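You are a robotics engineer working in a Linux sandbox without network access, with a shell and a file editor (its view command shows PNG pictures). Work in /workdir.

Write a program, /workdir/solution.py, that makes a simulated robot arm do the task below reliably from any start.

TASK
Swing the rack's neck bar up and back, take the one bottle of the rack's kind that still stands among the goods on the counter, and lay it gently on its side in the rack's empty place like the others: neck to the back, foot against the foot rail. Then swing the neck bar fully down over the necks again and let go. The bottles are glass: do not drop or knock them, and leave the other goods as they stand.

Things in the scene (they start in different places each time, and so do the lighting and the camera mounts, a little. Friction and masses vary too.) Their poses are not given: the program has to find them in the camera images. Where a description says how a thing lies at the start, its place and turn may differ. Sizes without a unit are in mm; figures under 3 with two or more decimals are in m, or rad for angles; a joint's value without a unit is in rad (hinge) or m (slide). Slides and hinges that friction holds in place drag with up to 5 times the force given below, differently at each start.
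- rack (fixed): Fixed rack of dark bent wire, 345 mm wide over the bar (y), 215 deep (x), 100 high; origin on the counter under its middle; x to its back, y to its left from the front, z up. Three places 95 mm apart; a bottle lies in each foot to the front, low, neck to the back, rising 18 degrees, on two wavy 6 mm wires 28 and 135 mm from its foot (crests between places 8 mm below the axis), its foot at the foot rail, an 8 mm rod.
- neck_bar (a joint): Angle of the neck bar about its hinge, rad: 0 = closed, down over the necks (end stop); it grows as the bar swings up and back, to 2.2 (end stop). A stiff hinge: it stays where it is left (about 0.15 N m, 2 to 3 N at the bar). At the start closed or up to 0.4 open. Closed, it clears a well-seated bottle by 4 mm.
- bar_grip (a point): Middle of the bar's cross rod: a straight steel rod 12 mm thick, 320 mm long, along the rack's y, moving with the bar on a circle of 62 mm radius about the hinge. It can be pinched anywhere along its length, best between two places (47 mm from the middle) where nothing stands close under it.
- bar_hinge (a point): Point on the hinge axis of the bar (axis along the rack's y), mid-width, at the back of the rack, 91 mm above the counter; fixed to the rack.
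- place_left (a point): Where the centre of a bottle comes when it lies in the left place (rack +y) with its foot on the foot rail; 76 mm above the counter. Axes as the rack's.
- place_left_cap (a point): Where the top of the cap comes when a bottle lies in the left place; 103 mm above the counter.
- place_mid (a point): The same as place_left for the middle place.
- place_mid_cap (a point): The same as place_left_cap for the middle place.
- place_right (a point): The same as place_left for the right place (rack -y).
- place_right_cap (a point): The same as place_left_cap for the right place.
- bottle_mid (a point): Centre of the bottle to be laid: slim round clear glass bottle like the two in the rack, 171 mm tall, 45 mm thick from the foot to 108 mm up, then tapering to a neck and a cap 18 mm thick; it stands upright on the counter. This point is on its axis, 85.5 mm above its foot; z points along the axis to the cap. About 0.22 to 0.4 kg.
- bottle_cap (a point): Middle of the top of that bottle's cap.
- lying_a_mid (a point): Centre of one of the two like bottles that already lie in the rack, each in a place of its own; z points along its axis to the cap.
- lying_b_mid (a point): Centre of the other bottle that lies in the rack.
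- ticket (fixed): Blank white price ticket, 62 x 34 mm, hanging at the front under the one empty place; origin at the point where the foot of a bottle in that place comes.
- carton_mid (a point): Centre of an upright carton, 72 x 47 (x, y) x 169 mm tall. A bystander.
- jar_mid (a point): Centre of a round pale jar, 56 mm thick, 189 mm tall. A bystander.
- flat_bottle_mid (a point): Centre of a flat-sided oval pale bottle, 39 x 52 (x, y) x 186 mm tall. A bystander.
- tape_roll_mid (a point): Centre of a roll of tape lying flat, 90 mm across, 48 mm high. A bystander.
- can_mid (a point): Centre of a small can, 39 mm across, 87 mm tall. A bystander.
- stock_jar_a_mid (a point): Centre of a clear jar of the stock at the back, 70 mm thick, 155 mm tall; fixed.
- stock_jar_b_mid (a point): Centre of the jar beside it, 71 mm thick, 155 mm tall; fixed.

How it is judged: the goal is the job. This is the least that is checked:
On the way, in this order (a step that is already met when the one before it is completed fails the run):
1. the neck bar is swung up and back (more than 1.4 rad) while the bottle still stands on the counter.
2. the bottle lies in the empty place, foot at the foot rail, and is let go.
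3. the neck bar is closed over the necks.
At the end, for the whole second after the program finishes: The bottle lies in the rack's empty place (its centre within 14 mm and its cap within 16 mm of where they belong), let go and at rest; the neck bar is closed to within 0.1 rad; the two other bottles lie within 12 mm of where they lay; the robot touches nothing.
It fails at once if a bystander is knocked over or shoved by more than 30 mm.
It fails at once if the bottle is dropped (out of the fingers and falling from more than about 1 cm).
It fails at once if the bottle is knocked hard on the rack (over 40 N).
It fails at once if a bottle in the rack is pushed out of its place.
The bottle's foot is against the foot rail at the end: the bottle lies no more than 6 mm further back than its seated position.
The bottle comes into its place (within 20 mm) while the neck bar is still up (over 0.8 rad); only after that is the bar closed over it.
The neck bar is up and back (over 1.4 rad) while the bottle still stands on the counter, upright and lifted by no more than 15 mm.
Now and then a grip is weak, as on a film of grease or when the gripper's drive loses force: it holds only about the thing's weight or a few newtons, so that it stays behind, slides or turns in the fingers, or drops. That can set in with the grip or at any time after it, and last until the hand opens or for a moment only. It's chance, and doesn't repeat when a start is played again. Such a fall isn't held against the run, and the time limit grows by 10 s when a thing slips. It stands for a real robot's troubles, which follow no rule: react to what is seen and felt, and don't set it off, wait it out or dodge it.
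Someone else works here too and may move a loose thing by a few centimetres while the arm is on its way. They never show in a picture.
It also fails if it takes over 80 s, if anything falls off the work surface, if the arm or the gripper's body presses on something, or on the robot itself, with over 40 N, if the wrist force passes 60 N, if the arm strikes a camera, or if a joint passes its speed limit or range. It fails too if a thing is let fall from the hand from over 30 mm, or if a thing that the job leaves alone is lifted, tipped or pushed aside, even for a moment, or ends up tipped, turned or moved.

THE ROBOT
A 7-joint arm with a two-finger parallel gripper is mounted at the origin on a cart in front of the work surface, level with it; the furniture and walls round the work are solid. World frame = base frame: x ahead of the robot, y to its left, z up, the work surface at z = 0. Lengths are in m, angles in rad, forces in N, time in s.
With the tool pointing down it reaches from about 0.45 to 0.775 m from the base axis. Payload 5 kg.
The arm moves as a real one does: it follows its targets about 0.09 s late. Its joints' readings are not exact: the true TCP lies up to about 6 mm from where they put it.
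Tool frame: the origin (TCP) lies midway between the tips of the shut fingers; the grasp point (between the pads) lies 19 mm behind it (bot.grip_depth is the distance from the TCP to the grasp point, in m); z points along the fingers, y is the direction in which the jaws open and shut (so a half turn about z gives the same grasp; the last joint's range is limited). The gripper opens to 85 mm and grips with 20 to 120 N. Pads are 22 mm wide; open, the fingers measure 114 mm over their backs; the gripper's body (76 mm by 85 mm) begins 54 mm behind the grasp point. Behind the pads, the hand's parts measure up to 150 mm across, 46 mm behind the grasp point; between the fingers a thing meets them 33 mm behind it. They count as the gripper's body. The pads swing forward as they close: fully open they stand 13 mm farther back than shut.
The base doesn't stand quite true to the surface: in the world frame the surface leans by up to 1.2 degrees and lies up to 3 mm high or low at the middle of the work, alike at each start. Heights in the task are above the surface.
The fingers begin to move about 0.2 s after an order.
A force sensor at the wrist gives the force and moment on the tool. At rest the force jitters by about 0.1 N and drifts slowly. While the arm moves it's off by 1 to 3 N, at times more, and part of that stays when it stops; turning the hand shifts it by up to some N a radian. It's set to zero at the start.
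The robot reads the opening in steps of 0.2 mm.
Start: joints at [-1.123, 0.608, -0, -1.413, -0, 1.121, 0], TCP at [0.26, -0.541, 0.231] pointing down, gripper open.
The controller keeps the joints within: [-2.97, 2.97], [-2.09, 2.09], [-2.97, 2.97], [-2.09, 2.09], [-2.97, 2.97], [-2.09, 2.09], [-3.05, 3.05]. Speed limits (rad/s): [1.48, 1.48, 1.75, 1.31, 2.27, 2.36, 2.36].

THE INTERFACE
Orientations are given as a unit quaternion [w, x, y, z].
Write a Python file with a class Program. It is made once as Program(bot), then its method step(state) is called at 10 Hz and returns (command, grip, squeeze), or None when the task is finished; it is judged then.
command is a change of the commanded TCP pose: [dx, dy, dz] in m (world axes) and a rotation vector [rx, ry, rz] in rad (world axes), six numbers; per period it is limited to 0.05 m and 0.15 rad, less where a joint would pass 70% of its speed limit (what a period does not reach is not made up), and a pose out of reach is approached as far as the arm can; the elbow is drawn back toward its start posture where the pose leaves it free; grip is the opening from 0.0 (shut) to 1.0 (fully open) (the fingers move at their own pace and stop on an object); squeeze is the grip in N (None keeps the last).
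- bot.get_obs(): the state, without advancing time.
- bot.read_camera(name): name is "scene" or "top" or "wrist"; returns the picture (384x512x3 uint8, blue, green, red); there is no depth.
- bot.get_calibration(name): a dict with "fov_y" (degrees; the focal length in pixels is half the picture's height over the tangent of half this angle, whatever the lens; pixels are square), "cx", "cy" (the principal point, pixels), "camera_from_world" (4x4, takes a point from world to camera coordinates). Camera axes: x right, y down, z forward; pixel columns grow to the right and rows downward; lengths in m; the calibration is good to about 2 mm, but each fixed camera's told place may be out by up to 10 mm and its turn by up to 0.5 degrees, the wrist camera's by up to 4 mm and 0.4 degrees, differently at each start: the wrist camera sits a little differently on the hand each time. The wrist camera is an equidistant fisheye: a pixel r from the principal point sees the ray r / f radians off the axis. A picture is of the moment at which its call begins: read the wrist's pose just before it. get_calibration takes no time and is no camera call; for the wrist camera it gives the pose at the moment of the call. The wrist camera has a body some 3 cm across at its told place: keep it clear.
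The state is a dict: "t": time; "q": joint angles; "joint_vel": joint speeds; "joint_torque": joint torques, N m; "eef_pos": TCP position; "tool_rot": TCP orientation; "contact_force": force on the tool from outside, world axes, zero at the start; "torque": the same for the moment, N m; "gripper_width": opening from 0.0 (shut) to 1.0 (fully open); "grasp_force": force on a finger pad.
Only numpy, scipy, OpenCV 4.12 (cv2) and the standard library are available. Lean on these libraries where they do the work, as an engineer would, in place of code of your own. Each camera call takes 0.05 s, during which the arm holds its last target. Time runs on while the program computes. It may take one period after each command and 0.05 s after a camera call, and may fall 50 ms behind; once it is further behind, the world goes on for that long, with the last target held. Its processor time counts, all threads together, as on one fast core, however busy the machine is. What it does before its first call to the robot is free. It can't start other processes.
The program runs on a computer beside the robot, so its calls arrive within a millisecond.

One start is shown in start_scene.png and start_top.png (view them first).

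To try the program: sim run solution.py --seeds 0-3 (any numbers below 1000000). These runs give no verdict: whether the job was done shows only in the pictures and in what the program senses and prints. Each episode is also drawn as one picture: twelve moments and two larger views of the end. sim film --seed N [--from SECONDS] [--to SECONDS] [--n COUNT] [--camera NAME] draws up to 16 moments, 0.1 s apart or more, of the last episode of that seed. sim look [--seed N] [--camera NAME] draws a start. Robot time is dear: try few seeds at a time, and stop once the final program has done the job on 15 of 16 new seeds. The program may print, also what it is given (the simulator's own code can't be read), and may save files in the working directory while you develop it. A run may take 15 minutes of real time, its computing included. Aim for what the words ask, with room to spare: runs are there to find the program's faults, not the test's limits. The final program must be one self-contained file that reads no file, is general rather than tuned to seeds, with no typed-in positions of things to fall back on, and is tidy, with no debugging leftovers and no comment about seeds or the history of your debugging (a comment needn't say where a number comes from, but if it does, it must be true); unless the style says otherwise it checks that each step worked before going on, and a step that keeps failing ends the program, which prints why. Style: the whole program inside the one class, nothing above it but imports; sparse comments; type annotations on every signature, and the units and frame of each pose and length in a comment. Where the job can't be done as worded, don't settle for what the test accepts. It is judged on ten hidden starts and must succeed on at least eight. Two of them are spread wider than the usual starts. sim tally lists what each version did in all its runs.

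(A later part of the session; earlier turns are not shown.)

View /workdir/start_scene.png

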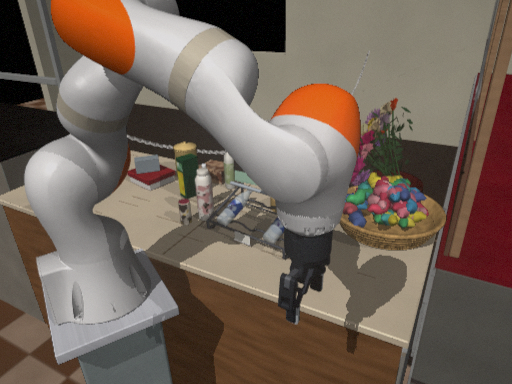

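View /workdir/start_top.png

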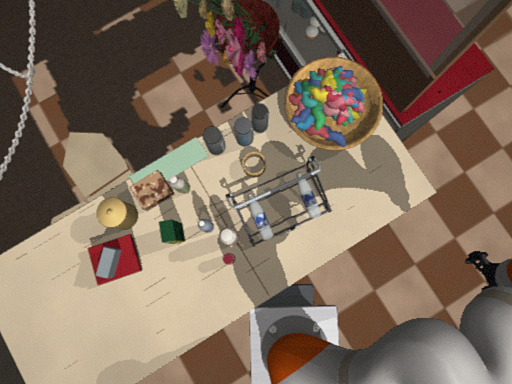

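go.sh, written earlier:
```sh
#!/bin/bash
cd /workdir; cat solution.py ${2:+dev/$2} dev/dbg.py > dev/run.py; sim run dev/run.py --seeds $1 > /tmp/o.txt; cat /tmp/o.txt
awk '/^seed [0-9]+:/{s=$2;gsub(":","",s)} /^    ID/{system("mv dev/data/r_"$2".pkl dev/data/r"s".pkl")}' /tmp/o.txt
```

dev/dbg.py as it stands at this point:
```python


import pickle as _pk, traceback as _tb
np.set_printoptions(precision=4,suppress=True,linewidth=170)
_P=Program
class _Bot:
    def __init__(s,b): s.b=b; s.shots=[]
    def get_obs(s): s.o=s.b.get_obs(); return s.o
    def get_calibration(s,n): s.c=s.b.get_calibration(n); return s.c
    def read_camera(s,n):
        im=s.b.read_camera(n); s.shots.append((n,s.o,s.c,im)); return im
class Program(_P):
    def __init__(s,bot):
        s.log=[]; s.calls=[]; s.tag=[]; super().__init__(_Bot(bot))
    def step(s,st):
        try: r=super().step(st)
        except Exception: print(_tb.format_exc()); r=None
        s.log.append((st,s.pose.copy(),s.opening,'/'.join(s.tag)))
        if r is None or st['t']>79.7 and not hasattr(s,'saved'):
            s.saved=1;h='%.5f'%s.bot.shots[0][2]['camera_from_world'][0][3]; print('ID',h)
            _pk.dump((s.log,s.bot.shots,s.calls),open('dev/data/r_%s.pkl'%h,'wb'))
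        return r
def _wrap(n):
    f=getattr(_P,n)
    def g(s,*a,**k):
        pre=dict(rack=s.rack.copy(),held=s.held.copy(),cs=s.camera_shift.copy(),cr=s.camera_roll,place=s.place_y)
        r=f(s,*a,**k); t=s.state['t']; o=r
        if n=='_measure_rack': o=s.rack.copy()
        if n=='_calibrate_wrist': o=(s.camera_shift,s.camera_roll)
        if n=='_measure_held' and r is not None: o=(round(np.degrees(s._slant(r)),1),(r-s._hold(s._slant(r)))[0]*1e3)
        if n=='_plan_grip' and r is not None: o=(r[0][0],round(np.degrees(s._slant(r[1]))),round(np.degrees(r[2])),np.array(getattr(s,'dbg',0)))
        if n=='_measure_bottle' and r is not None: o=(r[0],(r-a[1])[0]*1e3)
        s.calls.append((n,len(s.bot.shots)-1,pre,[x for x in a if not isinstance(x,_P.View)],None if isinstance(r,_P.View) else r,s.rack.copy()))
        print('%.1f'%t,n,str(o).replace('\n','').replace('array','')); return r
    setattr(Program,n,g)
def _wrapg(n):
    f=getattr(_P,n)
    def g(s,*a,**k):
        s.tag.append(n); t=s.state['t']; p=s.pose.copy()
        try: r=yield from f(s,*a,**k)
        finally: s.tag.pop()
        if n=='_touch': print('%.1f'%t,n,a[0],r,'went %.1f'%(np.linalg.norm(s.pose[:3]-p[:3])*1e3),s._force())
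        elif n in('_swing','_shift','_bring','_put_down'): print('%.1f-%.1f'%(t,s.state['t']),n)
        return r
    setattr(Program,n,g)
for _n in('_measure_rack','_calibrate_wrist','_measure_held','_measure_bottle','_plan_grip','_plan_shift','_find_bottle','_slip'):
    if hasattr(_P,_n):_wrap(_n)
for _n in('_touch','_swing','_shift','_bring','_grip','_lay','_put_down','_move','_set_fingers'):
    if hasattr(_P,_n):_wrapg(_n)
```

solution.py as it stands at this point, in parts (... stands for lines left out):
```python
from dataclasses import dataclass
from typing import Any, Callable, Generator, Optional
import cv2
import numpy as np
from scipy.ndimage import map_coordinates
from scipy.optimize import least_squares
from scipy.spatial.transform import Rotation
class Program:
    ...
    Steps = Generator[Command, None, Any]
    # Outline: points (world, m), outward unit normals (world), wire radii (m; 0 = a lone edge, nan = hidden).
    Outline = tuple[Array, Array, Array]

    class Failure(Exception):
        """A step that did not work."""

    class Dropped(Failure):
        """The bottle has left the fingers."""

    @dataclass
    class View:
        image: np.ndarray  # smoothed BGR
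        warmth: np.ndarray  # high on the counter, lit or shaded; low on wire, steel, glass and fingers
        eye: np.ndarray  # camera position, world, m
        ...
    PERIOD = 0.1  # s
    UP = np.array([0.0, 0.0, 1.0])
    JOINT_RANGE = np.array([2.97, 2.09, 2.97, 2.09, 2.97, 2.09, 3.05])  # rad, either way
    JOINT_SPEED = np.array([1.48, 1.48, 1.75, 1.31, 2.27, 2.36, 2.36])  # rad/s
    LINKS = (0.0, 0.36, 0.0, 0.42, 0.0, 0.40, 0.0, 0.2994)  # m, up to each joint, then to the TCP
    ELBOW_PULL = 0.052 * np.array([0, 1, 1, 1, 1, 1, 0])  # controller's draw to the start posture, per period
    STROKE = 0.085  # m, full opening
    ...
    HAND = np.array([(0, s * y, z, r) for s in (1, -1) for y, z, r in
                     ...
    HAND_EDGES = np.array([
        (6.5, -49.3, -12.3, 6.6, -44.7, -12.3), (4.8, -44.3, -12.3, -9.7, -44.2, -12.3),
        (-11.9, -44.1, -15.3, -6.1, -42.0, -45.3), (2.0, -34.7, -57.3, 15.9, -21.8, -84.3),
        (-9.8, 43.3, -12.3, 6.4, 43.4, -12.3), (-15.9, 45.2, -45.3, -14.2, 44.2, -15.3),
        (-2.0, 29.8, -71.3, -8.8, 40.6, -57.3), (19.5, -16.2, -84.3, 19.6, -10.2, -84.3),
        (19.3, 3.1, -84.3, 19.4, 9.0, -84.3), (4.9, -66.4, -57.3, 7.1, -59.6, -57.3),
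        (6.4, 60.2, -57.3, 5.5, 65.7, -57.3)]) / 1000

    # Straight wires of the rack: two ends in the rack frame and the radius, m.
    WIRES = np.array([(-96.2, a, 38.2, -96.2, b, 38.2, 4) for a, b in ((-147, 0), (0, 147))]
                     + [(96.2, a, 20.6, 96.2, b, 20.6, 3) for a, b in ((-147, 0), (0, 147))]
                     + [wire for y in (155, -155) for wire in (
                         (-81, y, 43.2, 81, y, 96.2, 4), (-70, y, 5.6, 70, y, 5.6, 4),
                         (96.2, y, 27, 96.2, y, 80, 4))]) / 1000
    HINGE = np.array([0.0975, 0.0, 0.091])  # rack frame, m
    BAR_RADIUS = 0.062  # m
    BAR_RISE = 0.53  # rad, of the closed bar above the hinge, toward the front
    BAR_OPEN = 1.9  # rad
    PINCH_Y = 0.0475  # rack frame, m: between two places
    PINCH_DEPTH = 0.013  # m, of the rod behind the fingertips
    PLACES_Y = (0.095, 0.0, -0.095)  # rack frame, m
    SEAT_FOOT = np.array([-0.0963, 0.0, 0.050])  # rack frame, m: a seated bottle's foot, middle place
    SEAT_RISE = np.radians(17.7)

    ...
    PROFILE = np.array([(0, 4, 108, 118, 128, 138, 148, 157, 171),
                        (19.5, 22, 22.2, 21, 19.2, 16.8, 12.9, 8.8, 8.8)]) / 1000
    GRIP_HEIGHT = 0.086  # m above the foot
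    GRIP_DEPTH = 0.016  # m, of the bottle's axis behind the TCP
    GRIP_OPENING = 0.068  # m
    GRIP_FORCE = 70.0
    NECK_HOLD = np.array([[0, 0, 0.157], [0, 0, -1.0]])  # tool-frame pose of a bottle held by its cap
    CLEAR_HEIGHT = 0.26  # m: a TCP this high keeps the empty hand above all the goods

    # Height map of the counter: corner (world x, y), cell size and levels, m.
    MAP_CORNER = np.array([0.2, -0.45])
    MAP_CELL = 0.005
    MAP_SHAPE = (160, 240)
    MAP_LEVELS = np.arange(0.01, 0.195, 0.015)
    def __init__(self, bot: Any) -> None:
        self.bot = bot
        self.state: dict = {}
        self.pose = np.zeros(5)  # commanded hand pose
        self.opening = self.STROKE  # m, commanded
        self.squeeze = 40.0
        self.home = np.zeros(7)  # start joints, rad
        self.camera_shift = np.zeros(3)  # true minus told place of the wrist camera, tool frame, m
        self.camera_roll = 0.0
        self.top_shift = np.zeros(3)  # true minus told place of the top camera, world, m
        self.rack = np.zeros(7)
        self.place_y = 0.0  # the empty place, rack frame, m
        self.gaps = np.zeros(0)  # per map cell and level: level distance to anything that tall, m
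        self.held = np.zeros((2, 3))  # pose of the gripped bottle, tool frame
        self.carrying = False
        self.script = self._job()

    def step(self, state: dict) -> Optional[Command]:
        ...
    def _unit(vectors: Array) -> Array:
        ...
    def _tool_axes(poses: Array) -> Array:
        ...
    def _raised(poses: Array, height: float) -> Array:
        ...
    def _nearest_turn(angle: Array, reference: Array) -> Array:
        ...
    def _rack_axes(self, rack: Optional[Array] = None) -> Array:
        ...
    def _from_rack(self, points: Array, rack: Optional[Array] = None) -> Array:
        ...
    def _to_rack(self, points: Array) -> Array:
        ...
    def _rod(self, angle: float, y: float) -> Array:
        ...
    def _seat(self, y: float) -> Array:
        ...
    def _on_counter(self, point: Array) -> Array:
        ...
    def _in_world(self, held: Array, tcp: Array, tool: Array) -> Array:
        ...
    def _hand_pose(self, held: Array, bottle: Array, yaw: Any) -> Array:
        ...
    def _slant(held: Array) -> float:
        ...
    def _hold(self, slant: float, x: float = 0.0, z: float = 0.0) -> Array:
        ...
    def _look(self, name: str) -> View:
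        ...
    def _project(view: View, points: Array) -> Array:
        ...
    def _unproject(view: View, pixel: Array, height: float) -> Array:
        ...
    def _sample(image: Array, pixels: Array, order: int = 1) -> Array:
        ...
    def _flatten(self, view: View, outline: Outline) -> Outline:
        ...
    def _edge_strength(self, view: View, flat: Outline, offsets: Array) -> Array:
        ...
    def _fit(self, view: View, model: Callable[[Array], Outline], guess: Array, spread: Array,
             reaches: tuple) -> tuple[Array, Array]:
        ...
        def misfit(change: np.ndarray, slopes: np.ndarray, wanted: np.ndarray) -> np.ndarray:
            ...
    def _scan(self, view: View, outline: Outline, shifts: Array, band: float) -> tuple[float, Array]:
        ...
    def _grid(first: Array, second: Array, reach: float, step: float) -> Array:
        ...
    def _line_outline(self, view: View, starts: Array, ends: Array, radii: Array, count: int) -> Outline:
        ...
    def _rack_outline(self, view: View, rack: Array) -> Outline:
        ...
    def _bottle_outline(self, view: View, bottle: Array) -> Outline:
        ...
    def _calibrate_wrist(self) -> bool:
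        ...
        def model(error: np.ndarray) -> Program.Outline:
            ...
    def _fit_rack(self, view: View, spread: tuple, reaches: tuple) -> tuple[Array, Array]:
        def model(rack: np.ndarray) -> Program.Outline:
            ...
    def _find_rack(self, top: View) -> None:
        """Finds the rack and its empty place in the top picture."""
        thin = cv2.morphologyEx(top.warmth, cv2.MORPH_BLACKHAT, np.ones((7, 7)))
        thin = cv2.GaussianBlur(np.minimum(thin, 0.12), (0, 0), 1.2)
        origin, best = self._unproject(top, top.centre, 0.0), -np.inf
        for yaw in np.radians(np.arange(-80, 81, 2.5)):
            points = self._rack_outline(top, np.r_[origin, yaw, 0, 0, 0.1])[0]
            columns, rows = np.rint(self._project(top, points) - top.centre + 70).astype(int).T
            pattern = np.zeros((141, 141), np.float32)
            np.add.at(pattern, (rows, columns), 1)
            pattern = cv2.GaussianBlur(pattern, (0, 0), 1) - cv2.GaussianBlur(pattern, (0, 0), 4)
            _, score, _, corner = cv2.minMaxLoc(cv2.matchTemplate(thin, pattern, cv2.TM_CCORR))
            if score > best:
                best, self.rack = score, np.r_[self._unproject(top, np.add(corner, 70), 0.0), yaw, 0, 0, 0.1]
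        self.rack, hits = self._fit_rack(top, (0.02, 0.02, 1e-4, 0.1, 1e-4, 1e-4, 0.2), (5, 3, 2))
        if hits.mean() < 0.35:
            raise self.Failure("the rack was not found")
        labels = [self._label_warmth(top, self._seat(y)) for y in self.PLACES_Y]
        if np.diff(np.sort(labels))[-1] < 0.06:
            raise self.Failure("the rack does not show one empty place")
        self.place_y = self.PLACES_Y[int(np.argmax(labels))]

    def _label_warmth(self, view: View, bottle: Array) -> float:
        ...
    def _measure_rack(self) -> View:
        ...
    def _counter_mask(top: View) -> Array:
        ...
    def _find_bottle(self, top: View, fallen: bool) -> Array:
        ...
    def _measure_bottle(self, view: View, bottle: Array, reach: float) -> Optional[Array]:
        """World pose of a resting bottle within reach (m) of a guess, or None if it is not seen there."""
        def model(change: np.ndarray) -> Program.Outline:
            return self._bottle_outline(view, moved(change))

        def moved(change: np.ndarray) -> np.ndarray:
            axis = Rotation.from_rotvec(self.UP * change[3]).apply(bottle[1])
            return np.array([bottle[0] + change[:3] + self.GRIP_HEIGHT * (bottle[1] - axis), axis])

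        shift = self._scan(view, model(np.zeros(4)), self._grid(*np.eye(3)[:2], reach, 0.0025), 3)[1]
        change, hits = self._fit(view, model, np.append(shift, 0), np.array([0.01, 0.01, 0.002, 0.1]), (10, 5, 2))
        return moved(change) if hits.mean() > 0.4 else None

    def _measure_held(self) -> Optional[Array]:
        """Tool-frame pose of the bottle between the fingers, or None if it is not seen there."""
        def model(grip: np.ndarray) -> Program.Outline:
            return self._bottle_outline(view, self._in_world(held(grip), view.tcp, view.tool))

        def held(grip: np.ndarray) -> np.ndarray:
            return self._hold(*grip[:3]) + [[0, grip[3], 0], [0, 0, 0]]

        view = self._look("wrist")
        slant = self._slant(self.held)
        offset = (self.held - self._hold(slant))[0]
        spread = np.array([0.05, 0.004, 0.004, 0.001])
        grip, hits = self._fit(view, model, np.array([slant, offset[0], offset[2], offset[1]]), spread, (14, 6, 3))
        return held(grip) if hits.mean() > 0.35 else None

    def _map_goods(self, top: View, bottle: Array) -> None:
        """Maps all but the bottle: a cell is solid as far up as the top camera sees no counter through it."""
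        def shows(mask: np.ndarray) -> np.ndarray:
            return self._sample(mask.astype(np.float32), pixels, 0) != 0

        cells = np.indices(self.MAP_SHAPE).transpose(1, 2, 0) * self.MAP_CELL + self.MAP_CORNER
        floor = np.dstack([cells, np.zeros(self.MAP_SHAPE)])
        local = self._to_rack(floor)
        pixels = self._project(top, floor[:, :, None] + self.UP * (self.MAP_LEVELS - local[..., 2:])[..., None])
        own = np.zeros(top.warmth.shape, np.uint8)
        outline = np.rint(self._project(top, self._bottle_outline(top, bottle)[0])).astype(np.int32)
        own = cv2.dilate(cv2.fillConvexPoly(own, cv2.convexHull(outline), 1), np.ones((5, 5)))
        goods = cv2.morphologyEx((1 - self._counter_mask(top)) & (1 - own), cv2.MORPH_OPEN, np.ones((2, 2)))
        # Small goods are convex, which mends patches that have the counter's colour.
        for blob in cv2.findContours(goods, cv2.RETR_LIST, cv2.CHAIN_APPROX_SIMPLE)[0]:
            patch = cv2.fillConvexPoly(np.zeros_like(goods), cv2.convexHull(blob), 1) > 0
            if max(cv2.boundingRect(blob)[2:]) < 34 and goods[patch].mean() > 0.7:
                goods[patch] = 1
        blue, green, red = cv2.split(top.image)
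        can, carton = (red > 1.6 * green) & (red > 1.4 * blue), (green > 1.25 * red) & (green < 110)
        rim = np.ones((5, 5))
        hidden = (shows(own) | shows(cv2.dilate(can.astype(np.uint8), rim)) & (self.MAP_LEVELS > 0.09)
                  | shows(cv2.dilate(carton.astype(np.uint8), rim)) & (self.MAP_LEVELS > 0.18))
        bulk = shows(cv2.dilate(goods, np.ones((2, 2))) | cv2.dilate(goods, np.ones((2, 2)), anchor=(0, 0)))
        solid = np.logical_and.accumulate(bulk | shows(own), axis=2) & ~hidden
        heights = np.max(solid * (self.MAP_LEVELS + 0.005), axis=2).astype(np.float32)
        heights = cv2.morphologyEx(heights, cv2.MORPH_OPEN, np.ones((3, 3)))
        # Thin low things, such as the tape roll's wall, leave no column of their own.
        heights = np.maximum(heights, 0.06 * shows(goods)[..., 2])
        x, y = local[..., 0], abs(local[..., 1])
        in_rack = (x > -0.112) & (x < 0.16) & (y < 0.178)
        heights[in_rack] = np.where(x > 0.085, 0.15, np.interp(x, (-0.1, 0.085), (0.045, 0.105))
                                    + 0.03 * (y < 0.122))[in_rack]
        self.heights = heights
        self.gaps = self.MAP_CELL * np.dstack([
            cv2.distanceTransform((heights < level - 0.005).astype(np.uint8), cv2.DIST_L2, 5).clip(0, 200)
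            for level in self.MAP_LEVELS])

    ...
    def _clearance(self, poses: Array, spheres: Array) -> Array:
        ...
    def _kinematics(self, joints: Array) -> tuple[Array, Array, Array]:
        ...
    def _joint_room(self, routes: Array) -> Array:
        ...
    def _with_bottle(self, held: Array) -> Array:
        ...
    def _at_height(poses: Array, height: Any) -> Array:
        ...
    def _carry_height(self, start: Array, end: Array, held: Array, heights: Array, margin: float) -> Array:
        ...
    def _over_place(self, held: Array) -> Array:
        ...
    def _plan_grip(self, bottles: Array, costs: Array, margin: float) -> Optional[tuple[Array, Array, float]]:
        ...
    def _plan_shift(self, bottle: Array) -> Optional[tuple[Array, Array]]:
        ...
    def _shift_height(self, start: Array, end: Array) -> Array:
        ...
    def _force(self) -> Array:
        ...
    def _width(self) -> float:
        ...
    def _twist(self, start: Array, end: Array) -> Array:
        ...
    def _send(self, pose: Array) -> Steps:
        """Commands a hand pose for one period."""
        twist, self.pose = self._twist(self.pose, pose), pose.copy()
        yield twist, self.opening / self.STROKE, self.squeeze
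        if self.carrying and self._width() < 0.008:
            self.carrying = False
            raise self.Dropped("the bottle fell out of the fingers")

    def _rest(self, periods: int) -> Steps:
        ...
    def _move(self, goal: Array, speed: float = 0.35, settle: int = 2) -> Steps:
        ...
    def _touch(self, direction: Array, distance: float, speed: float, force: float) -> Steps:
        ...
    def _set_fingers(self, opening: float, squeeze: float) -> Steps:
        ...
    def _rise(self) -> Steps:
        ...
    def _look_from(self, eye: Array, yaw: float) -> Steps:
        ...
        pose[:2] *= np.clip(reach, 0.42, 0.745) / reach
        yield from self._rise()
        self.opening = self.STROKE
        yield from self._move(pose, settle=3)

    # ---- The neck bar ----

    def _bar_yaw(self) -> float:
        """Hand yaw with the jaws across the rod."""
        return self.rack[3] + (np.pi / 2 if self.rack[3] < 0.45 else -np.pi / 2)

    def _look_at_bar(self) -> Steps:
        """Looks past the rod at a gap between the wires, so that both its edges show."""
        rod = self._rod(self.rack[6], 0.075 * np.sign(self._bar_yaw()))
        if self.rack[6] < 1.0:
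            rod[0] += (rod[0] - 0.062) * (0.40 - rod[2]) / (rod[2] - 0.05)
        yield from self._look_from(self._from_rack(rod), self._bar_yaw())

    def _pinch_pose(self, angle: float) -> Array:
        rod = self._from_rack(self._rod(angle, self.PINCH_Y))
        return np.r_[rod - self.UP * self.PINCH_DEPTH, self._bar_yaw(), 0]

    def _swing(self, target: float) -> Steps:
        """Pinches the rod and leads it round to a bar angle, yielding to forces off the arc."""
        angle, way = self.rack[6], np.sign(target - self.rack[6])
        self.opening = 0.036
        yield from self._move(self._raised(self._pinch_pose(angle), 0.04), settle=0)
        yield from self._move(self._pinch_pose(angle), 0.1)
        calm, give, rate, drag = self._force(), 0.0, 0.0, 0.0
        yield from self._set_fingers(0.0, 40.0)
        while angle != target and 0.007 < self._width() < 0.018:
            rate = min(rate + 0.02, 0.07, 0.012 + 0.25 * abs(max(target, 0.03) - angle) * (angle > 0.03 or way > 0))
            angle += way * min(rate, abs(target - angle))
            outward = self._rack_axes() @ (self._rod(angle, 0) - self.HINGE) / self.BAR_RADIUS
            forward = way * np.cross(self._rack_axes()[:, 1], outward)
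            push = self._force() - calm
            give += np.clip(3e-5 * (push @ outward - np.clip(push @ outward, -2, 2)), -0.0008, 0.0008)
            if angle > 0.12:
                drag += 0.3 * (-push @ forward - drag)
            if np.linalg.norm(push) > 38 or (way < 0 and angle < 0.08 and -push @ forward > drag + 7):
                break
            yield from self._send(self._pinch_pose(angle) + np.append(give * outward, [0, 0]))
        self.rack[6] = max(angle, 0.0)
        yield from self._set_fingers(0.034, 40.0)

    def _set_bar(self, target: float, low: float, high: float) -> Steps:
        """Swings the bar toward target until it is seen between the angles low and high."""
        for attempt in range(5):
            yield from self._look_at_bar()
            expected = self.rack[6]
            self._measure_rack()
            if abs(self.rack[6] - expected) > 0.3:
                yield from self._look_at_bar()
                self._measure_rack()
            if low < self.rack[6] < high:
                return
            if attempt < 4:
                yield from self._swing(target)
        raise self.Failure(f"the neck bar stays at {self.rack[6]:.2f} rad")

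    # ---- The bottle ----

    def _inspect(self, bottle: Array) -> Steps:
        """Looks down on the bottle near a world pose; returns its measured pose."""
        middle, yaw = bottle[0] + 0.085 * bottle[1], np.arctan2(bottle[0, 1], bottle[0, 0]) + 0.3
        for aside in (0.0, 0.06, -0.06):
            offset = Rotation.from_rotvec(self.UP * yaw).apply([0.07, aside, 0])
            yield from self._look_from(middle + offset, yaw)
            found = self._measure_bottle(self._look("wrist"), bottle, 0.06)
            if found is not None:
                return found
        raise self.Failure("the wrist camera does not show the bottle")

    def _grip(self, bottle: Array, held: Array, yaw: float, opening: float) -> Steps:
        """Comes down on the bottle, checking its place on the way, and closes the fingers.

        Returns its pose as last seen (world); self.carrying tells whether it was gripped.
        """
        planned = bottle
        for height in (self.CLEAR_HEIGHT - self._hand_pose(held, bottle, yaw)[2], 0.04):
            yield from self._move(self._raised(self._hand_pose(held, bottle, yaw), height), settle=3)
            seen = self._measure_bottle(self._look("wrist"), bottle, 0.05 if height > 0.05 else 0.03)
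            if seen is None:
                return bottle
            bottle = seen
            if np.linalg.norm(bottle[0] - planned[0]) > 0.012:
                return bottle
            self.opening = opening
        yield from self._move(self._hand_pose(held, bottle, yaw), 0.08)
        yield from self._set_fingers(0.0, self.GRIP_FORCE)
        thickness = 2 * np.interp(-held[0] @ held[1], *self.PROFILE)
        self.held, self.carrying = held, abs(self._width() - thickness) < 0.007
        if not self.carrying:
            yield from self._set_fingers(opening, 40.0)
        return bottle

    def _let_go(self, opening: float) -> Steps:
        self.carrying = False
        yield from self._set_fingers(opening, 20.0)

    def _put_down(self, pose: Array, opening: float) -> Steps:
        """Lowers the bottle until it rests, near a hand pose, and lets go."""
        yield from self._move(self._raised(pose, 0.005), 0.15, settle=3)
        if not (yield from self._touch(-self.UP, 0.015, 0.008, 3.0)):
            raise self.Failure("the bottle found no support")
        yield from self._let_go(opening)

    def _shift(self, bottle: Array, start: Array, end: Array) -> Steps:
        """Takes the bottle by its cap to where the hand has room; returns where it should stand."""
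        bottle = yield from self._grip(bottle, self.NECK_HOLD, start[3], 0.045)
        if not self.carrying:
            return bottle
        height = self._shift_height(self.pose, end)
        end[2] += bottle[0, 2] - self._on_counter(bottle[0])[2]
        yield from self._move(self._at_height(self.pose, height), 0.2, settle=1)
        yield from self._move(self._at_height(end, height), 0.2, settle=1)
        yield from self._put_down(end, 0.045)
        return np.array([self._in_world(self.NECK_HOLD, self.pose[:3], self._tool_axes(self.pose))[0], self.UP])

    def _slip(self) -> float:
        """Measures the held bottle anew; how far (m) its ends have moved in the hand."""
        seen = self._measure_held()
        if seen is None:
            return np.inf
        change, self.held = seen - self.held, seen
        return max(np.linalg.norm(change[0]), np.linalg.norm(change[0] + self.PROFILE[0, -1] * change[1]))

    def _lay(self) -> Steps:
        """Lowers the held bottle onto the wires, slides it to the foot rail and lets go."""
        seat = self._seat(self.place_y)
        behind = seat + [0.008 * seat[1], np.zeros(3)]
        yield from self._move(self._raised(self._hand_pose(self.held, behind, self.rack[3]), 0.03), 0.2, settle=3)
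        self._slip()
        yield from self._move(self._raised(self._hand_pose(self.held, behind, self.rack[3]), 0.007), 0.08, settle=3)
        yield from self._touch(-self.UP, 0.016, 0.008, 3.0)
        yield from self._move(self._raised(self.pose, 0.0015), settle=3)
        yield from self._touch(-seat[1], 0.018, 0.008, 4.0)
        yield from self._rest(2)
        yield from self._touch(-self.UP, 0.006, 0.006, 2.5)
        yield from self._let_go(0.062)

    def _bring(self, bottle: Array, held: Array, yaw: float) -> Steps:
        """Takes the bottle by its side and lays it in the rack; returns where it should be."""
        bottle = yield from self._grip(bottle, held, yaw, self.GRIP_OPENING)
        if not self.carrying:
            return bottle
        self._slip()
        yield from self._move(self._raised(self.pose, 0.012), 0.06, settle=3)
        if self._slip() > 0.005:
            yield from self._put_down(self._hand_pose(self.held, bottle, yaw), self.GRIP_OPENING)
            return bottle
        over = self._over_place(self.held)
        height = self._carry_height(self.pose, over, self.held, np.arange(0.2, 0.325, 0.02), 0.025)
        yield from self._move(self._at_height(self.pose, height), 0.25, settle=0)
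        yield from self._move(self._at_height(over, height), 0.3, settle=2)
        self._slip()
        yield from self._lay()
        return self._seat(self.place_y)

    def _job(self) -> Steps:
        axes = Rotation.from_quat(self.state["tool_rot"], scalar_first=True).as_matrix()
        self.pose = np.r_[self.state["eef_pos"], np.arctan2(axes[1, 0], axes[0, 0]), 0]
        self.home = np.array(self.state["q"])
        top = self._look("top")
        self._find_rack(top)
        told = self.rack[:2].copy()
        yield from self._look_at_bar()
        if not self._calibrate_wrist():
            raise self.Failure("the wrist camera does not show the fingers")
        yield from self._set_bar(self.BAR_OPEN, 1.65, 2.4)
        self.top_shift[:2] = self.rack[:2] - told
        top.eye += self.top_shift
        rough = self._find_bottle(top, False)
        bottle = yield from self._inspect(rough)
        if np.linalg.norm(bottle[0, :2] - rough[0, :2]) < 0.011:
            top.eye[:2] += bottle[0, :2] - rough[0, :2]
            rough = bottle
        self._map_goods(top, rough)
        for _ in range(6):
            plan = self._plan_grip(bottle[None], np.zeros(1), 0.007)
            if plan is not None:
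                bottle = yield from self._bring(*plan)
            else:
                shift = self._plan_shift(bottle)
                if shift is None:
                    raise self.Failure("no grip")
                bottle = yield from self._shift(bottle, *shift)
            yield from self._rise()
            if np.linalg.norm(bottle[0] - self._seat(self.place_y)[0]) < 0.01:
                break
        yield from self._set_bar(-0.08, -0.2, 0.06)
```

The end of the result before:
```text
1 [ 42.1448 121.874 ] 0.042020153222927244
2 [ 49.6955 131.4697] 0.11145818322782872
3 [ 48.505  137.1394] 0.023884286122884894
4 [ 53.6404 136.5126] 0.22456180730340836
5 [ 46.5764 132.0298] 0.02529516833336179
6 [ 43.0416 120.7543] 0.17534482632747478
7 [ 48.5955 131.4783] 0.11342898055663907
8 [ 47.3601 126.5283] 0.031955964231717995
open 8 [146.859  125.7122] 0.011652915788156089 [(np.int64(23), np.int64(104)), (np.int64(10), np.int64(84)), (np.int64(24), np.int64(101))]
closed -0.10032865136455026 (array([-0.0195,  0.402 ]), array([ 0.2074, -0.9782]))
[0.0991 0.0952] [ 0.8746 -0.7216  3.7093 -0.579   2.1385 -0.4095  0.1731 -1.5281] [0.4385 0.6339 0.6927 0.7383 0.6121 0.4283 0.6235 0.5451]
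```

```bash
cd /workdir/dev; python3 - <<'E'
s=open('../solution.py').read()
def cut(a,b,new):
    global s
    i=s.index(a);j=s.index(b,i) if b else len(s);s=s[:i]+new+s[j:]
def rep(a,b):
    global s
    assert s.count(a)==1,(a,s.count(a));s=s.replace(a,b)
rep("[0.0975, 0.0, 0.091]","[0.0961, 0.0, 0.091]");rep("BAR_RISE = 0.53","BAR_RISE = 0.46");rep("BAR_OPEN = 1.9 ","BAR_OPEN = 2.0 ")
cut("    def _measure_held","    def _map_goods",'''    def _measure_held(self, view: View) -> Optional[Array]:
        """Tool-frame pose of the bottle between the fingers, or None if it is not seen there."""
        def model(grip: np.ndarray) -> Program.Outline:
            return self._bottle_outline(view, self._in_world(held(grip), view.tcp, view.tool))

        def held(grip: np.ndarray) -> np.ndarray:
            return self._hold(*grip[:3]) + [[0, grip[3], 0], [0, 0, 0]]

        slant, spread = self._slant(self.held), np.array([0.05, 0.004, 0.004, 0.001])
        x, y, z = (self.held - self._hold(slant))[0]
        grip, hits = self._fit(view, model, np.array([slant, x, z, y]), spread, (14, 6, 3))
        if hits.mean() < 0.55:
            shifts, guesses = self._grid(view.tool[:, 0], view.tool[:, 2], 0.033, 0.0022), []
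            for turned in slant + np.arange(-0.4, 0.41, 0.1):
                score, shift = self._scan(view, model(np.array([turned, x, z, y])), shifts, 5)
                guesses.append((score, turned, x + shift @ view.tool[:, 0], z + shift @ view.tool[:, 2], y))
            other, other_hits = self._fit(view, model, np.array(max(guesses)[1:]), spread, (14, 6, 3))
            if other_hits.mean() > hits.mean() + 0.08:
                grip, hits = other, other_hits
        self.dbg = hits.mean()
        return held(grip) if hits.mean() > 0.3 else None

''')
rep("        return moved(change) if hits","        self.dbg = hits.mean()\n        return moved(change) if hits")
cut("    def _swing","    def _set_bar",'''    def _swing(self, target: float) -> Steps:
        """Pinches the rod and leads it to a bar angle or the closed stop, yielding to forces off the arc."""
        angle, way = self.rack[6], np.sign(target - self.rack[6])
        self.opening = 0.036
        yield from self._move(self._raised(self._pinch_pose(angle), 0.04), settle=0)
        yield from self._move(self._pinch_pose(angle), 0.1)
        calm, give, rate, drag = self._force(), 0.0, 0.0, 0.0
        yield from self._set_fingers(0.0, 35.0)
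        while way * (target - angle) > 1e-6 and 0.006 < self._width() < 0.018:
            rate = min(rate + 0.015, 0.065, 0.006 + 0.22 * max(target - angle if way > 0 else angle - 0.04, 0))
            angle += way * min(rate, abs(target - angle))
            outward = self._rack_axes() @ (self._rod(angle, 0) - self.HINGE) / self.BAR_RADIUS
            forward = way * np.cross(self._rack_axes()[:, 1], outward)
            push = self._force() - calm
            give += np.clip(1.5e-5 * (push @ outward - np.clip(push @ outward, -2, 2)), -0.0005, 0.0005)
            if angle > 0.1 or drag == 0:
                drag += 0.3 * (-push @ forward - drag)
            if np.linalg.norm(push) > 38 or (way < 0 and angle < 0.08 and -push @ forward > max(drag, 12) + 5):
                yield from self._send(self.pose - np.append(0.0008 * forward, [0, 0]))
                break
            yield from self._send(self._pinch_pose(angle) + np.append(give * outward, [0, 0]))
        self.rack[6] = max(angle, 0.0)
        yield from self._set_fingers(0.034, 35.0)

''')
cut("    def _grip(",None,'''    def _grip(self, bottle: Array, held: Array, yaw: float, opening: float) -> Steps:
        """Comes down on the bottle, checking on the way that it is still there, and closes the fingers.

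        Returns its pose as last seen (world); self.carrying tells whether it was gripped.
        """
        planned = bottle
        yield from self._rise()
        yield from self._move(self._at_height(self._hand_pose(held, bottle, yaw), self.CLEAR_HEIGHT), settle=0)
        self.opening = opening
        over_cap = bottle[0, 2] + self.PROFILE[0, -1] + 0.02 - self._hand_pose(held, bottle, yaw)[2]
        for height in (over_cap, 0.04) if over_cap > 0.06 else (over_cap,):
            yield from self._move(self._raised(self._hand_pose(held, bottle, yaw), height), 0.25, settle=3)
            seen = self._measure_bottle(self._look("wrist"), bottle, 0.05)
            if seen is None:
                return (yield from self._inspect(bottle))
            bottle = seen
            if np.linalg.norm(bottle[0, :2] - planned[0, :2]) > 0.008:
                return bottle
        yield from self._move(self._hand_pose(held, bottle, yaw), 0.08)
        yield from self._set_fingers(0.0, self.GRIP_FORCE)
        thickness = 2 * np.interp(self._grip_height(held), *self.PROFILE)
        self.held, self.carrying = held, abs(self._width() + 0.002 - thickness) < 0.006
        if not self.carrying:
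            yield from self._set_fingers(opening, 20.0)
        return bottle

    def _grip_height(self, held: Array) -> float:
        """How far above its foot (m) the pads hold a bottle."""
        return float(([0, 0, -self.GRIP_DEPTH] - held[0]) @ held[1])

    def _let_go(self, opening: float) -> Steps:
        self.carrying = False
        yield from self._set_fingers(opening, 20.0)

    def _put_down(self, pose: Array, opening: float) -> Steps:
        """Lowers the bottle until it rests, near a hand pose, and lets go."""
        yield from self._move(self._raised(pose, 0.005), 0.15, settle=3)
        yield from self._touch(-self.UP, 0.013, 0.007, 2.0)
        yield from self._let_go(opening)

    def _shift(self, bottle: Array, start: Array, end: Array) -> Steps:
        """Takes the bottle by its cap to where the hand has room; returns where it should stand."""
        bottle = yield from self._grip(bottle, self.NECK_HOLD, start[3], 0.045)
        if not self.carrying:
            return bottle
        height = self._shift_height(self.pose, end)
        end = self._raised(end, self._to_rack(bottle[0])[2])
        yield from self._move(self._raised(self.pose, 0.008), 0.05)
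        yield from self._move(self._at_height(self.pose, height), 0.2, settle=0)
        yield from self._move(self._at_height(end, height), 0.2, settle=0)
        yield from self._put_down(end, 0.045)
        return np.array([self._in_world(self.NECK_HOLD, self.pose[:3], self._tool_axes(self.pose))[0], self.UP])

    def _slip(self, view: View) -> float:
        """Measures the held bottle anew; how far (m) its ends have moved in the hand."""
        seen = self._measure_held(view)
        if seen is None:
            return 0.0
        change, self.held = seen - self.held, seen
        return max(np.linalg.norm(change[0]), np.linalg.norm(change[0] + self.PROFILE[0, -1] * change[1]))

    def _lay(self) -> Steps:
        """Lowers the held bottle onto the wires, slides it to the foot rail and lets go."""
        seat = self._seat(self.place_y)
        behind = seat + [0.007 * seat[1], np.zeros(3)]
        for height, speed in ((0.025, 0.2), (0.006, 0.06)):
            pose = self._raised(self._hand_pose(self.held, behind, self.rack[3]), height)
            pose[4] = max(pose[4], self.LOWEST_PITCH)
            yield from self._move(pose, speed, settle=3)
            self._slip(self._look("wrist"))
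        yield from self._touch(-self.UP, 0.018, 0.007, 2.5)
        yield from self._move(self._raised(self.pose, 0.0012), settle=3)
        yield from self._touch(-seat[1], 0.02, 0.008, 3.5)
        yield from self._rest(2)
        yield from self._touch(-self.UP, 0.005, 0.006, 2.0)
        yield from self._let_go(0.062)

    def _bring(self, bottle: Array, held: Array, yaw: float) -> Steps:
        """Takes the bottle by its side and lays it in the rack; returns where it should now be."""
        bottle = yield from self._grip(bottle, held, yaw, self.GRIP_OPENING)
        if not self.carrying:
            return bottle
        self._slip(self._look("wrist"))
        start, over = self.pose, self._over_place(self.held)
        height = self._carry_height(start, over, self.held, np.arange(0.2, 0.325, 0.02), 0.025)
        for pose in (self._raised(start, 0.012), self._at_height(start, height)):
            yield from self._move(pose, 0.25)
            if self._slip(self._look("wrist")) > 0.006:
                break
        else:
            yield from self._move(self._at_height(over, height), 0.3, settle=3)
            view = self._look("wrist")
            self._slip(view)
            rack, hits = self._fit_rack(view, (0.003, 0.003, 0.002, 0.004, 0.003, 0.003, 1e-4), (8, 4, 2))
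            self.dbg2 = (hits.sum(), rack - self.rack)
            if hits.sum() > 30:
                self.rack = rack
            if self.LOWEST_PITCH < self._over_place(self.held)[4] < 0.45 and self._grip_height(self.held) < 0.118:
                yield from self._lay()
                return self._seat(self.place_y)
            yield from self._move(self._at_height(start, height + 0.02), 0.3)
            self._slip(self._look("wrist"))
        print("The bottle slips in the fingers: setting it down for a new grip.")
        yield from self._move(self._raised(self._hand_pose(self.held, bottle, yaw), 0.015), 0.2)
        self._slip(self._look("wrist"))
        yield from self._put_down(self._hand_pose(self.held, bottle, yaw), self.GRIP_OPENING)
        return bottle

    def _in_place(self, bottle: Array) -> bool:
        return bool(np.linalg.norm((bottle - self._seat(self.place_y))[0]) < 0.04 and 0.2 < bottle[1, 2] < 0.5)

    def _seat_bottle(self) -> Steps:
        """Checks the bottle in its place, and grips and lays it again while it is off the rail."""
        for attempt in range(3):
            yield from self._look_at_bar(self.place_y)
            view, seat = self._measure_rack(), self._seat(self.place_y)
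            bottle = self._measure_bottle(view, seat, 0.03)
            if bottle is None:
                return False
            back, aside = (bottle - seat)[0] @ seat[1], (bottle - seat)[0] @ self._rack_axes()[:, 1]
            if abs(back) < 0.004 and abs(aside) < 0.005 and np.linalg.norm(bottle[1] - seat[1]) < 0.06:
                return True
            if attempt < 2:
                yield from self._grip(bottle, self._hold(np.radians(70)), self.rack[3], 0.062)
                if self.carrying:
                    yield from self._move(self._raised(self.pose, 0.02), 0.1)
                    yield from self._lay()
        raise self.Failure("the bottle does not settle against the foot rail")

    def _survey(self, top: View, fallen: bool) -> Steps:
        """Finds the bottle on the counter and maps the goods round it; returns its world pose."""
        rough = self._find_bottle(top, fallen)
        bottle = yield from self._inspect(rough)
        if np.linalg.norm(bottle[0, :2] - rough[0, :2]) < 0.01:
            top.eye[:2] += bottle[0, :2] - rough[0, :2]
            rough = bottle
        self._map_goods(top, rough)
        return bottle

    def _find_again(self, aside: Array) -> Steps:
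        """Withdraws to a hand pose out of the top camera's way and looks for the lost bottle."""
        self.opening = self.STROKE
        yield from self._rise()
        yield from self._move(self._at_height(aside, self.CLEAR_HEIGHT + 0.02))
        top = self._look("top")
        labels = [self._label_warmth(top, self._seat(y)) for y in self.PLACES_Y]
        if np.ptp(labels) < 0.5 * self.label_contrast:
            return self._seat(self.place_y)
        return (yield from self._survey(top, True))

    def _stow(self, bottle: Array, aside: Array) -> Steps:
        """Gets the bottle from a world pose into its place, whatever happens to it on the way."""
        for _ in range(9):
            try:
                if self._in_place(bottle):
                    if (yield from self._seat_bottle()):
                        return
                    raise self.Lost("the bottle is not in its place")
                plan = self._plan_grip(bottle[None], np.zeros(1), 0.007)
                shift = self._plan_shift(bottle) if plan is None and bottle[1, 2] > 0.8 else None
                if plan is None and shift is None:
                    plan = self._plan_grip(bottle[None], np.zeros(1), -0.002)
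                if plan is None and shift is None:
                    raise self.Failure("no grip on the bottle is both in reach and clear of the other goods")
                bottle = yield from (self._shift(bottle, *shift) if plan is None else self._bring(*plan))
            except self.Lost as loss:
                print(f"Looking again: {loss}.")
                bottle = yield from self._find_again(aside)
        raise self.Failure("the bottle could not be brought into its place")

    def _job(self) -> Steps:
        axes = Rotation.from_quat(self.state["tool_rot"], scalar_first=True).as_matrix()
        start = self.pose = np.r_[self.state["eef_pos"], np.arctan2(axes[1, 0], axes[0, 0]), 0]
        self.home = np.array(self.state["q"])
        top = self._look("top")
        self._find_rack(top)
        rough = self.rack[:2].copy()
        calibrated = self._calibrate_wrist()
        yield from self._look_at_bar()
        if not (self._calibrate_wrist() or calibrated):
            raise self.Failure("the wrist camera does not show the fingers")
        self._measure_rack()
        self.top_shift[:2] = self.rack[:2] - rough
        top.eye += self.top_shift
        yield from self._set_bar(self.BAR_OPEN, 1.8, 2.4)
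        bottle = yield from self._survey(top, False)
        yield from self._stow(bottle, start)
        yield from self._set_bar(-0.1, -0.2, 0.06)
        print("The bottle lies in the rack and the neck bar is closed.")
''')
cut("    def _set_bar","    # ---- The bottle ----",'''    def _set_bar(self, target: float, low: float, high: float) -> Steps:
        """Swings the bar toward target until it is seen between the angles low and high."""
        for _ in range(4):
            yield from self._swing(target)
            for _ in range(2):
                expected = self.rack[6]
                yield from self._look_at_bar()
                self._measure_rack()
                if abs(self.rack[6] - expected) < 0.25:
                    break
            if low < self.rack[6] < high:
                return
        raise self.Failure(f"the neck bar stays at {self.rack[6]:.2f} rad")

''')
rep('''    def _look_at_bar(self) -> Steps:
        """Looks past the rod at a gap between the wires, so that both its edges show."""
        rod = self._rod(self.rack[6], 0.075 * np.sign(self._bar_yaw()))''','''    def _look_at_bar(self, place_y: float = 0.0) -> Steps:
        """Looks past the rod at a gap between the wires, with the place at y (rack frame, m) in sight."""
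        rod = self._rod(self.rack[6], 0.075 * np.sign(self._bar_yaw()) + 0.4 * place_y)''')
rep('''    class Dropped(Failure):
        """The bottle has left the fingers."""''','''    class Lost(Failure):
        """The bottle is not where it should be."""''')
rep("raise self.Dropped(","raise self.Lost(")
rep('raise self.Failure("the wrist camera does not show the bottle")','raise self.Lost("the wrist camera does not show the bottle")')
rep("        if np.diff(np.sort(labels))[-1] < 0.06:","        self.label_contrast = np.diff(np.sort(labels))[-1]\n        if self.label_contrast < 0.06:")
rep("        self.carrying = False\n        self.script","        self.carrying = False\n        self.label_contrast = 0.0  # in warmth, between the empty place and a label in the top picture\n        self.script")
rep("    CLEAR_HEIGHT =","    LOWEST_PITCH = -0.52  # rad: tilted further back over the rack, the camera would near the open bar\n    CLEAR_HEIGHT =")
rep("""    def _bar_yaw(self) -> float:
        \"\"\"Hand yaw with the jaws across the rod.\"\"\"
        return self.rack[3] + (np.pi / 2 if self.rack[3] < 0.45 else -np.pi / 2)

""","")
s=s.replace("self._bar_yaw()","self.bar_yaw")
rep("        self.place_y = 0.0 ","        self.bar_yaw = 0.0  # hand yaw with the jaws across the rod\n        self.place_y = 0.0 ")
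rep("        labels = [self._label_warmth(top, self._seat(y)) for y in self.PLACES_Y]\n        self.label_c","        self.bar_yaw = self.rack[3] + (np.pi / 2 if self.rack[3] < 0.45 else -np.pi / 2)\n        labels = [self._label_warmth(top, self._seat(y)) for y in self.PLACES_Y]\n        self.label_c")
rep("        rod = self._from_rack(self._rod(angle, self.PINCH_Y))\n        return np.r_[rod - self.UP * self.PINCH_DEPTH, self.bar_yaw, 0]","        rod = self._from_rack(self._rod(angle, self.PINCH_Y))\n        return np.r_[rod - self.UP * self.PINCH_DEPTH, self.bar_yaw, 0]")
open('../solution.py','w').write(s)
s=open('dbg.py').read()
s=s.replace("(r-s._hold(s._slant(r)))[0]*1e3)","((r-s._hold(s._slant(r)))[0]*1e3).round(1),round(float(s.dbg),2))").replace("(r-a[1])[0]*1e3)","((r-a[1])[0]*1e3).round(1),round(float(s.dbg),2))").replace(",'_slip'):","):")
s=s.replace("round(np.degrees(s._slant(r)),1)","round(float(np.degrees(s._slant(r))),1)")
s=s.replace("        s.tag.append(n);","        if n=='_lay':print('refit',getattr(s,'dbg2',0))\n        s.tag.append(n);")
open('dbg.py','w').write(s)
E
./go.sh 0,1,14 2>&1 | head -150
```

```text
seed 0: ran (67.88 s, 0.93 s of it while the program computed)
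  peaks (forces smoothed over 0.04 s; joint_speed as a share of its limit): {'wrist_N': 40.41, 'joint_speed': 0.67}
  printed:
    0.0 _calibrate_wrist (([ 0.0014, -0.0014,  0.0004]), np.float64(0.0015853101701878074))
    3.0 _calibrate_wrist (([ 0.0014, -0.0012,  0.0005]), np.float64(0.0032392771403926286))
    3.0 _measure_rack [ 0.4726 -0.026   0.0007 -0.4184 -0.0057 -0.0077  0.2074]
    3.0-6.4 _swing
    7.9 _measure_rack [ 0.4732 -0.0245  0.0021 -0.4186 -0.0066 -0.0018  0.5255]
    7.9-11.1 _swing
    12.7 _measure_rack [ 0.4733 -0.0242  0.0025 -0.4182 -0.006  -0.0052  0.8029]
    12.7-17.9 _swing
    19.5 _measure_rack [ 0.4734 -0.0242  0.0027 -0.42   -0.0061 -0.0038  1.9558]
    19.5 _find_bottle [[0.5614 0.3081 0.0011] [0.     0.     1.    ]]
    21.4 _measure_bottle (([0.5607, 0.3102, 0.0033]), ([-0.7,  2.1,  2.2]), 1.0)
    21.4 _plan_grip None
    21.4 _plan_grip (([0.5   , 0.39  , 0.0003]), 56, -22, ([  0.0309,   0.3111, 149.    ]))
    21.4 _plan_shift (([0.5607, 0.3102, 0.1603, 1.0289, 0.    ]), ([0.5   , 0.39  , 0.1573, 1.0289, 0.    ]))
    23.1 _measure_bottle (([0.5607, 0.3099, 0.0022]), ([-0. , -0.3, -1.1]), 0.96)
    29.1 _touch [-0. -0. -1.] True went 4.9 [-1.0563 -1.4133  4.2848]
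    27.1-30.6 _put_down
    21.4-30.6 _shift
    30.6 _plan_grip (([0.5   , 0.39  , 0.0016]), 56, -22, ([ 0.0309,  0.2841, 35.    ]))
    34.3 _measure_bottle (([ 0.4997,  0.3914, -0.0011]), ([-0.3,  1.4, -2.7]), 0.77)
    35.3 _measure_bottle (([ 0.5005,  0.3905, -0.0022]), ([ 0.9, -0.9, -1.1]), 0.93)
    36.6 _measure_held (55.9, ([ 0.9, -1.1,  0.1]), 0.64)
    37.2 _measure_held (56.0, ([ 0.6, -1. ,  0.6]), 0.64)
    38.6 _measure_held (38.6, ([-27.3,  -0.1,  23.8]), 0.66)
    The bottle slips in the fingers: setting it down for a new grip.
    40.0 _measure_held (38.6, ([-27.4,   0. ,  23.9]), 0.68)
    40.7 _touch [-0. -0. -1.] False went 12.6 [-0.2613 -0.4364 -3.2356]
    40.0-43.0 _put_down
    30.6-43.0 _bring
    43.0 _plan_grip (([ 0.5005,  0.3905, -0.0022]), 56, -22, ([ 0.0309,  0.3382, 34.    ]))
    45.3 _measure_bottle (([ 0.5346,  0.369 , -0.0316]), ([ 34.1, -21.5, -29.5]), 0.51)
    43.0-45.3 _bring
    45.3 _plan_grip (([ 0.5346,  0.369 , -0.0316]), 56, -17, ([ 0.015 ,  0.3406, 21.    ]))
    47.2 _measure_bottle None
    50.5 _measure_bottle (([ 0.564 ,  0.3419, -0.0575]), ([ 29.4, -27.1, -25.9]), 0.65)
    45.3-50.5 _bring
    50.5 _plan_grip None
    50.5 _plan_grip (([0.5   , 0.39  , 0.0003]), 56, -22, ([  0.0309,   0.3242, 153.    ]))
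    50.5 _plan_shift (([0.564 , 0.3419, 0.0995, 0.894 , 0.    ]), ([0.5   , 0.39  , 0.1573, 0.894 , 0.    ]))
    52.1 _measure_bottle None
    53.4 _measure_bottle (([ 0.5666,  0.3501, -0.0749]), ([  2.6,   8.2, -17.4]), 0.49)
    50.5-53.4 _shift
    53.4 _plan_grip None
    53.4 _plan_grip (([0.5   , 0.39  , 0.0003]), 56, -22, ([  0.0309,   0.3298, 152.    ]))
    53.4 _plan_shift (([0.5666, 0.3501, 0.0821, 0.9025, 0.    ]), ([0.5   , 0.39  , 0.1573, 0.9025, 0.    ]))
    55.0 _measure_bottle None
    56.4 _measure_bottle None
    57.3 _measure_bottle (([ 0.5685,  0.3436, -0.0756]), ([ 1.9, -6.4, -0.7]), 0.63)
    53.4-57.3 _shift
    57.3 _plan_grip None
    57.3 _plan_grip (([0.5   , 0.39  , 0.0003]), 56, -22, ([  0.0309,   0.3361, 155.    ]))
    57.3 _plan_shift (([0.5685, 0.3436, 0.0814, 0.8927, 0.    ]), ([0.5   , 0.39  , 0.1573, 0.8927, 0.    ]))
    58.9 _measure_bottle None
    60.4 _measure_bottle (([ 0.5654,  0.3494, -0.081 ]), ([-3.2,  5.8, -5.3]), 0.49)
    57.3-60.4 _shift
    60.4 _plan_grip None
    60.4 _plan_grip (([0.5   , 0.39  , 0.0003]), 56, -22, ([  0.0309,   0.3337, 154.    ]))
    60.4 _plan_shift (([0.5654, 0.3494, 0.076 , 0.9026, 0.    ]), ([0.5   , 0.39  , 0.1573, 0.9026, 0.    ]))
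    62.0 _measure_bottle None
    63.5 _measure_bottle (([ 0.5585,  0.3473, -0.0863]), ([-6.9, -2.1, -5.3]), 0.55)
    60.4-63.5 _shift
    63.5 _plan_grip None
    63.5 _plan_grip (([0.5   , 0.39  , 0.0003]), 56, -22, ([  0.0309,   0.3344, 154.    ]))
    63.5 _plan_shift (([0.5585, 0.3473, 0.0707, 0.9054, 0.    ]), ([0.5   , 0.39  , 0.1573, 0.9054, 0.    ]))
    65.1 _measure_bottle None
    66.5 _measure_bottle (([ 0.5629,  0.3494, -0.0871]), ([ 4.4,  2.1, -0.8]), 0.55)
    63.5-66.5 _shift
    Stopped at 66.5 s: the bottle could not be brought into its place
    ID 0.11485
seed 1: ran (57.93 s, 0.47 s of it while the program computed)
  peaks (forces smoothed over 0.04 s; joint_speed as a share of its limit): {'wrist_N': 39.0, 'joint_speed': 0.62}
  printed:
    0.0 _calibrate_wrist (([ 0.0012,  0.0026, -0.0006]), np.float64(0.00043347929936051344))
    3.3 _calibrate_wrist (([ 0.0012,  0.0032, -0.0002]), np.float64(0.00415032835140949))
    3.3 _measure_rack [ 0.5923 -0.0611  0.0031 -0.1002 -0.011  -0.0077  0.0776]
    3.3-6.8 _swing
    8.3 _measure_rack [ 0.5924 -0.0595  0.0035 -0.1009 -0.0065 -0.0056  0.454 ]
    8.3-11.7 _swing
    13.3 _measure_rack [ 0.5929 -0.0595  0.0046 -0.1024 -0.0151 -0.0005  0.8995]
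    13.3-18.5 _swing
    20.1 _measure_rack [ 0.5927 -0.0594  0.0042 -0.1014 -0.0116 -0.0031  1.9845]
    20.1 _find_bottle [[0.5013 0.2976 0.0016] [0.     0.     1.    ]]
    22.3 _measure_bottle (([0.5011, 0.3015, 0.0011]), ([-0.2,  4. , -0.5]), 1.0)
    22.3 _plan_grip None
    22.3 _plan_grip (([0.44  , 0.18  , 0.0014]), 48, 130, ([ 0.036 ,  0.2702, 67.    ]))
    22.3 _plan_shift (([0.5011, 0.3015, 0.1581, 1.938 , 0.    ]), ([0.44  , 0.18  , 0.1584, 1.938 , 0.    ]))
    24.7 _measure_bottle (([ 0.5021,  0.3005, -0.0002]), ([ 1. , -1.1, -1.3]), 0.85)
    28.4 _touch [-0. -0. -1.] True went 4.9 [-0.8281  1.4443  0.4595]
    27.8-29.9 _put_down
    22.3-29.9 _shift
    29.9 _plan_grip (([ 0.44  ,  0.18  , -0.0002]), 48, 114, ([ 0.043 ,  0.2146, 34.    ]))
    32.5 _measure_bottle (([0.4403, 0.1784, 0.0055]), ([ 0.3, -1.6,  5.7]), 0.94)
    33.4 _measure_bottle (([0.4406, 0.1791, 0.0025]), ([ 0.2,  0.7, -3. ]), 0.97)
    34.7 _measure_held (48.9, ([-1.3, -0.2,  1.7]), 0.78)
    35.3 _measure_held (48.7, ([-1.5, -0.3,  1.8]), 0.73)
    36.5 _measure_held (47.7, ([-1.1, -0.5,  1.2]), 0.63)
    39.9 _measure_held (48.8, ([-1.7,  0. ,  2.4]), 0.67)
    refit (np.int64(49), array([ 0.0004,  0.0008, -0.0006, -0.0003,  0.0005, -0.0009,  0.    ]))
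    41.2 _measure_held (47.0, ([ 0.6, -0.8, -1.1]), 0.42)
    42.0 _measure_held (48.5, ([-1.1, -0.3,  1.6]), 0.6)
    42.0 _touch [-0. -0. -1.] True went 3.5 [-2.2273  3.3325 -0.6917]
    43.4 _touch [-0.9445  0.0952 -0.3145] True went 2.4 [ 8.5129 -0.433   1.0825]
    44.1 _touch [-0. -0. -1.] True went 1.2 [9.0508 0.6695 2.222 ]
    29.9-45.0 _bring
    47.9 _measure_rack [ 0.5929 -0.0596  0.0037 -0.1005 -0.0083 -0.0048  1.9772]
    47.9 _measure_bottle (([ 0.4883, -0.1435,  0.0559]), ([1.2, 0.7, 2.6]), 0.77)
    47.9-54.9 _swing
    56.6 _measure_rack [ 0.5924 -0.0604  0.0031 -0.1012 -0.009  -0.0065 -0.0068]
    The bottle lies in the rack and the neck bar is closed.
    ID 0.11219
seed 14: ran (54.11 s, 0.41 s of it while the program computed)
  peaks (forces smoothed over 0.04 s; joint_speed as a share of its limit): {'wrist_N': 38.87, 'joint_speed': 0.57}
  printed:
    0.0 _calibrate_wrist (([ 0.0012, -0.0013, -0.0001]), np.float64(-0.0024685835497097078))
    3.2 _calibrate_wrist (([ 0.0013, -0.0009, -0.0001]), np.float64(6.125452647067408e-05))
    3.2 _measure_rack [ 0.5582  0.0613  0.002   0.7076 -0.0072 -0.0091  0.3801]
    3.2-6.6 _swing
    8.1 _measure_rack [ 0.5578  0.062   0.0021  0.7066 -0.0067 -0.009   0.7358]
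    8.1-13.2 _swing
    14.8 _measure_rack [ 0.5579  0.0619  0.0021  0.7068 -0.0077 -0.0086  2.033 ]
    14.8 _find_bottle [[0.5461 0.3315 0.0015] [0.     0.     1.    ]]
    17.0 _measure_bottle (([0.5458, 0.3308, 0.005 ]), ([-0.3, -0.7,  3.6]), 1.0)
    17.0 _plan_grip None
    17.0 _plan_grip (([ 0.38  ,  0.27  , -0.0002]), 48, 131, ([0.0216, 0.2538, 8.    ]))
    17.0 _plan_shift (([0.5458, 0.3308, 0.162 , 1.592 , 0.    ]), ([0.38  , 0.27  , 0.1568, 1.592 , 0.    ]))
    19.1 _measure_bottle (([0.5449, 0.3299, 0.0023]), ([-0.9, -0.9, -2.8]), 0.99)
    23.0 _touch [-0. -0. -1.] True went 4.9 [0.0605 0.1565 1.6969]
    22.4-24.5 _put_down
    17.0-24.5 _shift
    24.5 _plan_grip (([0.38  , 0.27  , 0.0006]), 48, 127, ([ 0.0224,  0.1333, 16.    ]))
    27.5 _measure_bottle (([0.3818, 0.2678, 0.0022]), ([ 1.8, -2.2,  1.6]), 1.0)
    28.5 _measure_bottle (([0.3823, 0.2682, 0.001 ]), ([ 0.5,  0.3, -1.2]), 0.97)
    29.8 _measure_held (48.8, ([-1.7, -0.4,  2.1]), 0.64)
    30.4 _measure_held (48.6, ([-1.7, -0.4,  2.1]), 0.64)
    31.7 _measure_held (48.8, ([-4.3, -0.1,  4.2]), 0.62)
    34.6 _measure_held (49.0, ([-4.6, -0.2,  4.1]), 0.7)
    refit (np.int64(55), array([-0.0003, -0.0005,  0.0003, -0.0016,  0.0027,  0.0001,  0.    ]))
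    36.0 _measure_held (48.8, ([-4.2, -0.3,  4. ]), 0.7)
    36.8 _measure_held (48.8, ([-4.2, -0.3,  3.9]), 0.63)
    36.8 _touch [-0. -0. -1.] True went 2.8 [ 0.5262 -3.6541 -1.173 ]
    38.0 _touch [-0.7226 -0.6185 -0.3087] True went 8.0 [4.6194 4.9926 0.1227]
    39.4 _touch [-0. -0. -1.] True went 1.2 [6.3641 4.86   0.9197]
    24.5-40.3 _bring
    43.2 _measure_rack [ 0.5577  0.0624  0.0019  0.7063 -0.006  -0.0073  2.026 ]
    43.2 _measure_bottle (([ 0.4832, -0.0005,  0.0505]), ([-0.8, -0.5, -0.8]), 0.86)
    43.2-50.9 _swing
    52.7 _measure_rack [ 0.5582  0.0618  0.0019  0.7078 -0.0047 -0.0088 -0.0091]
```

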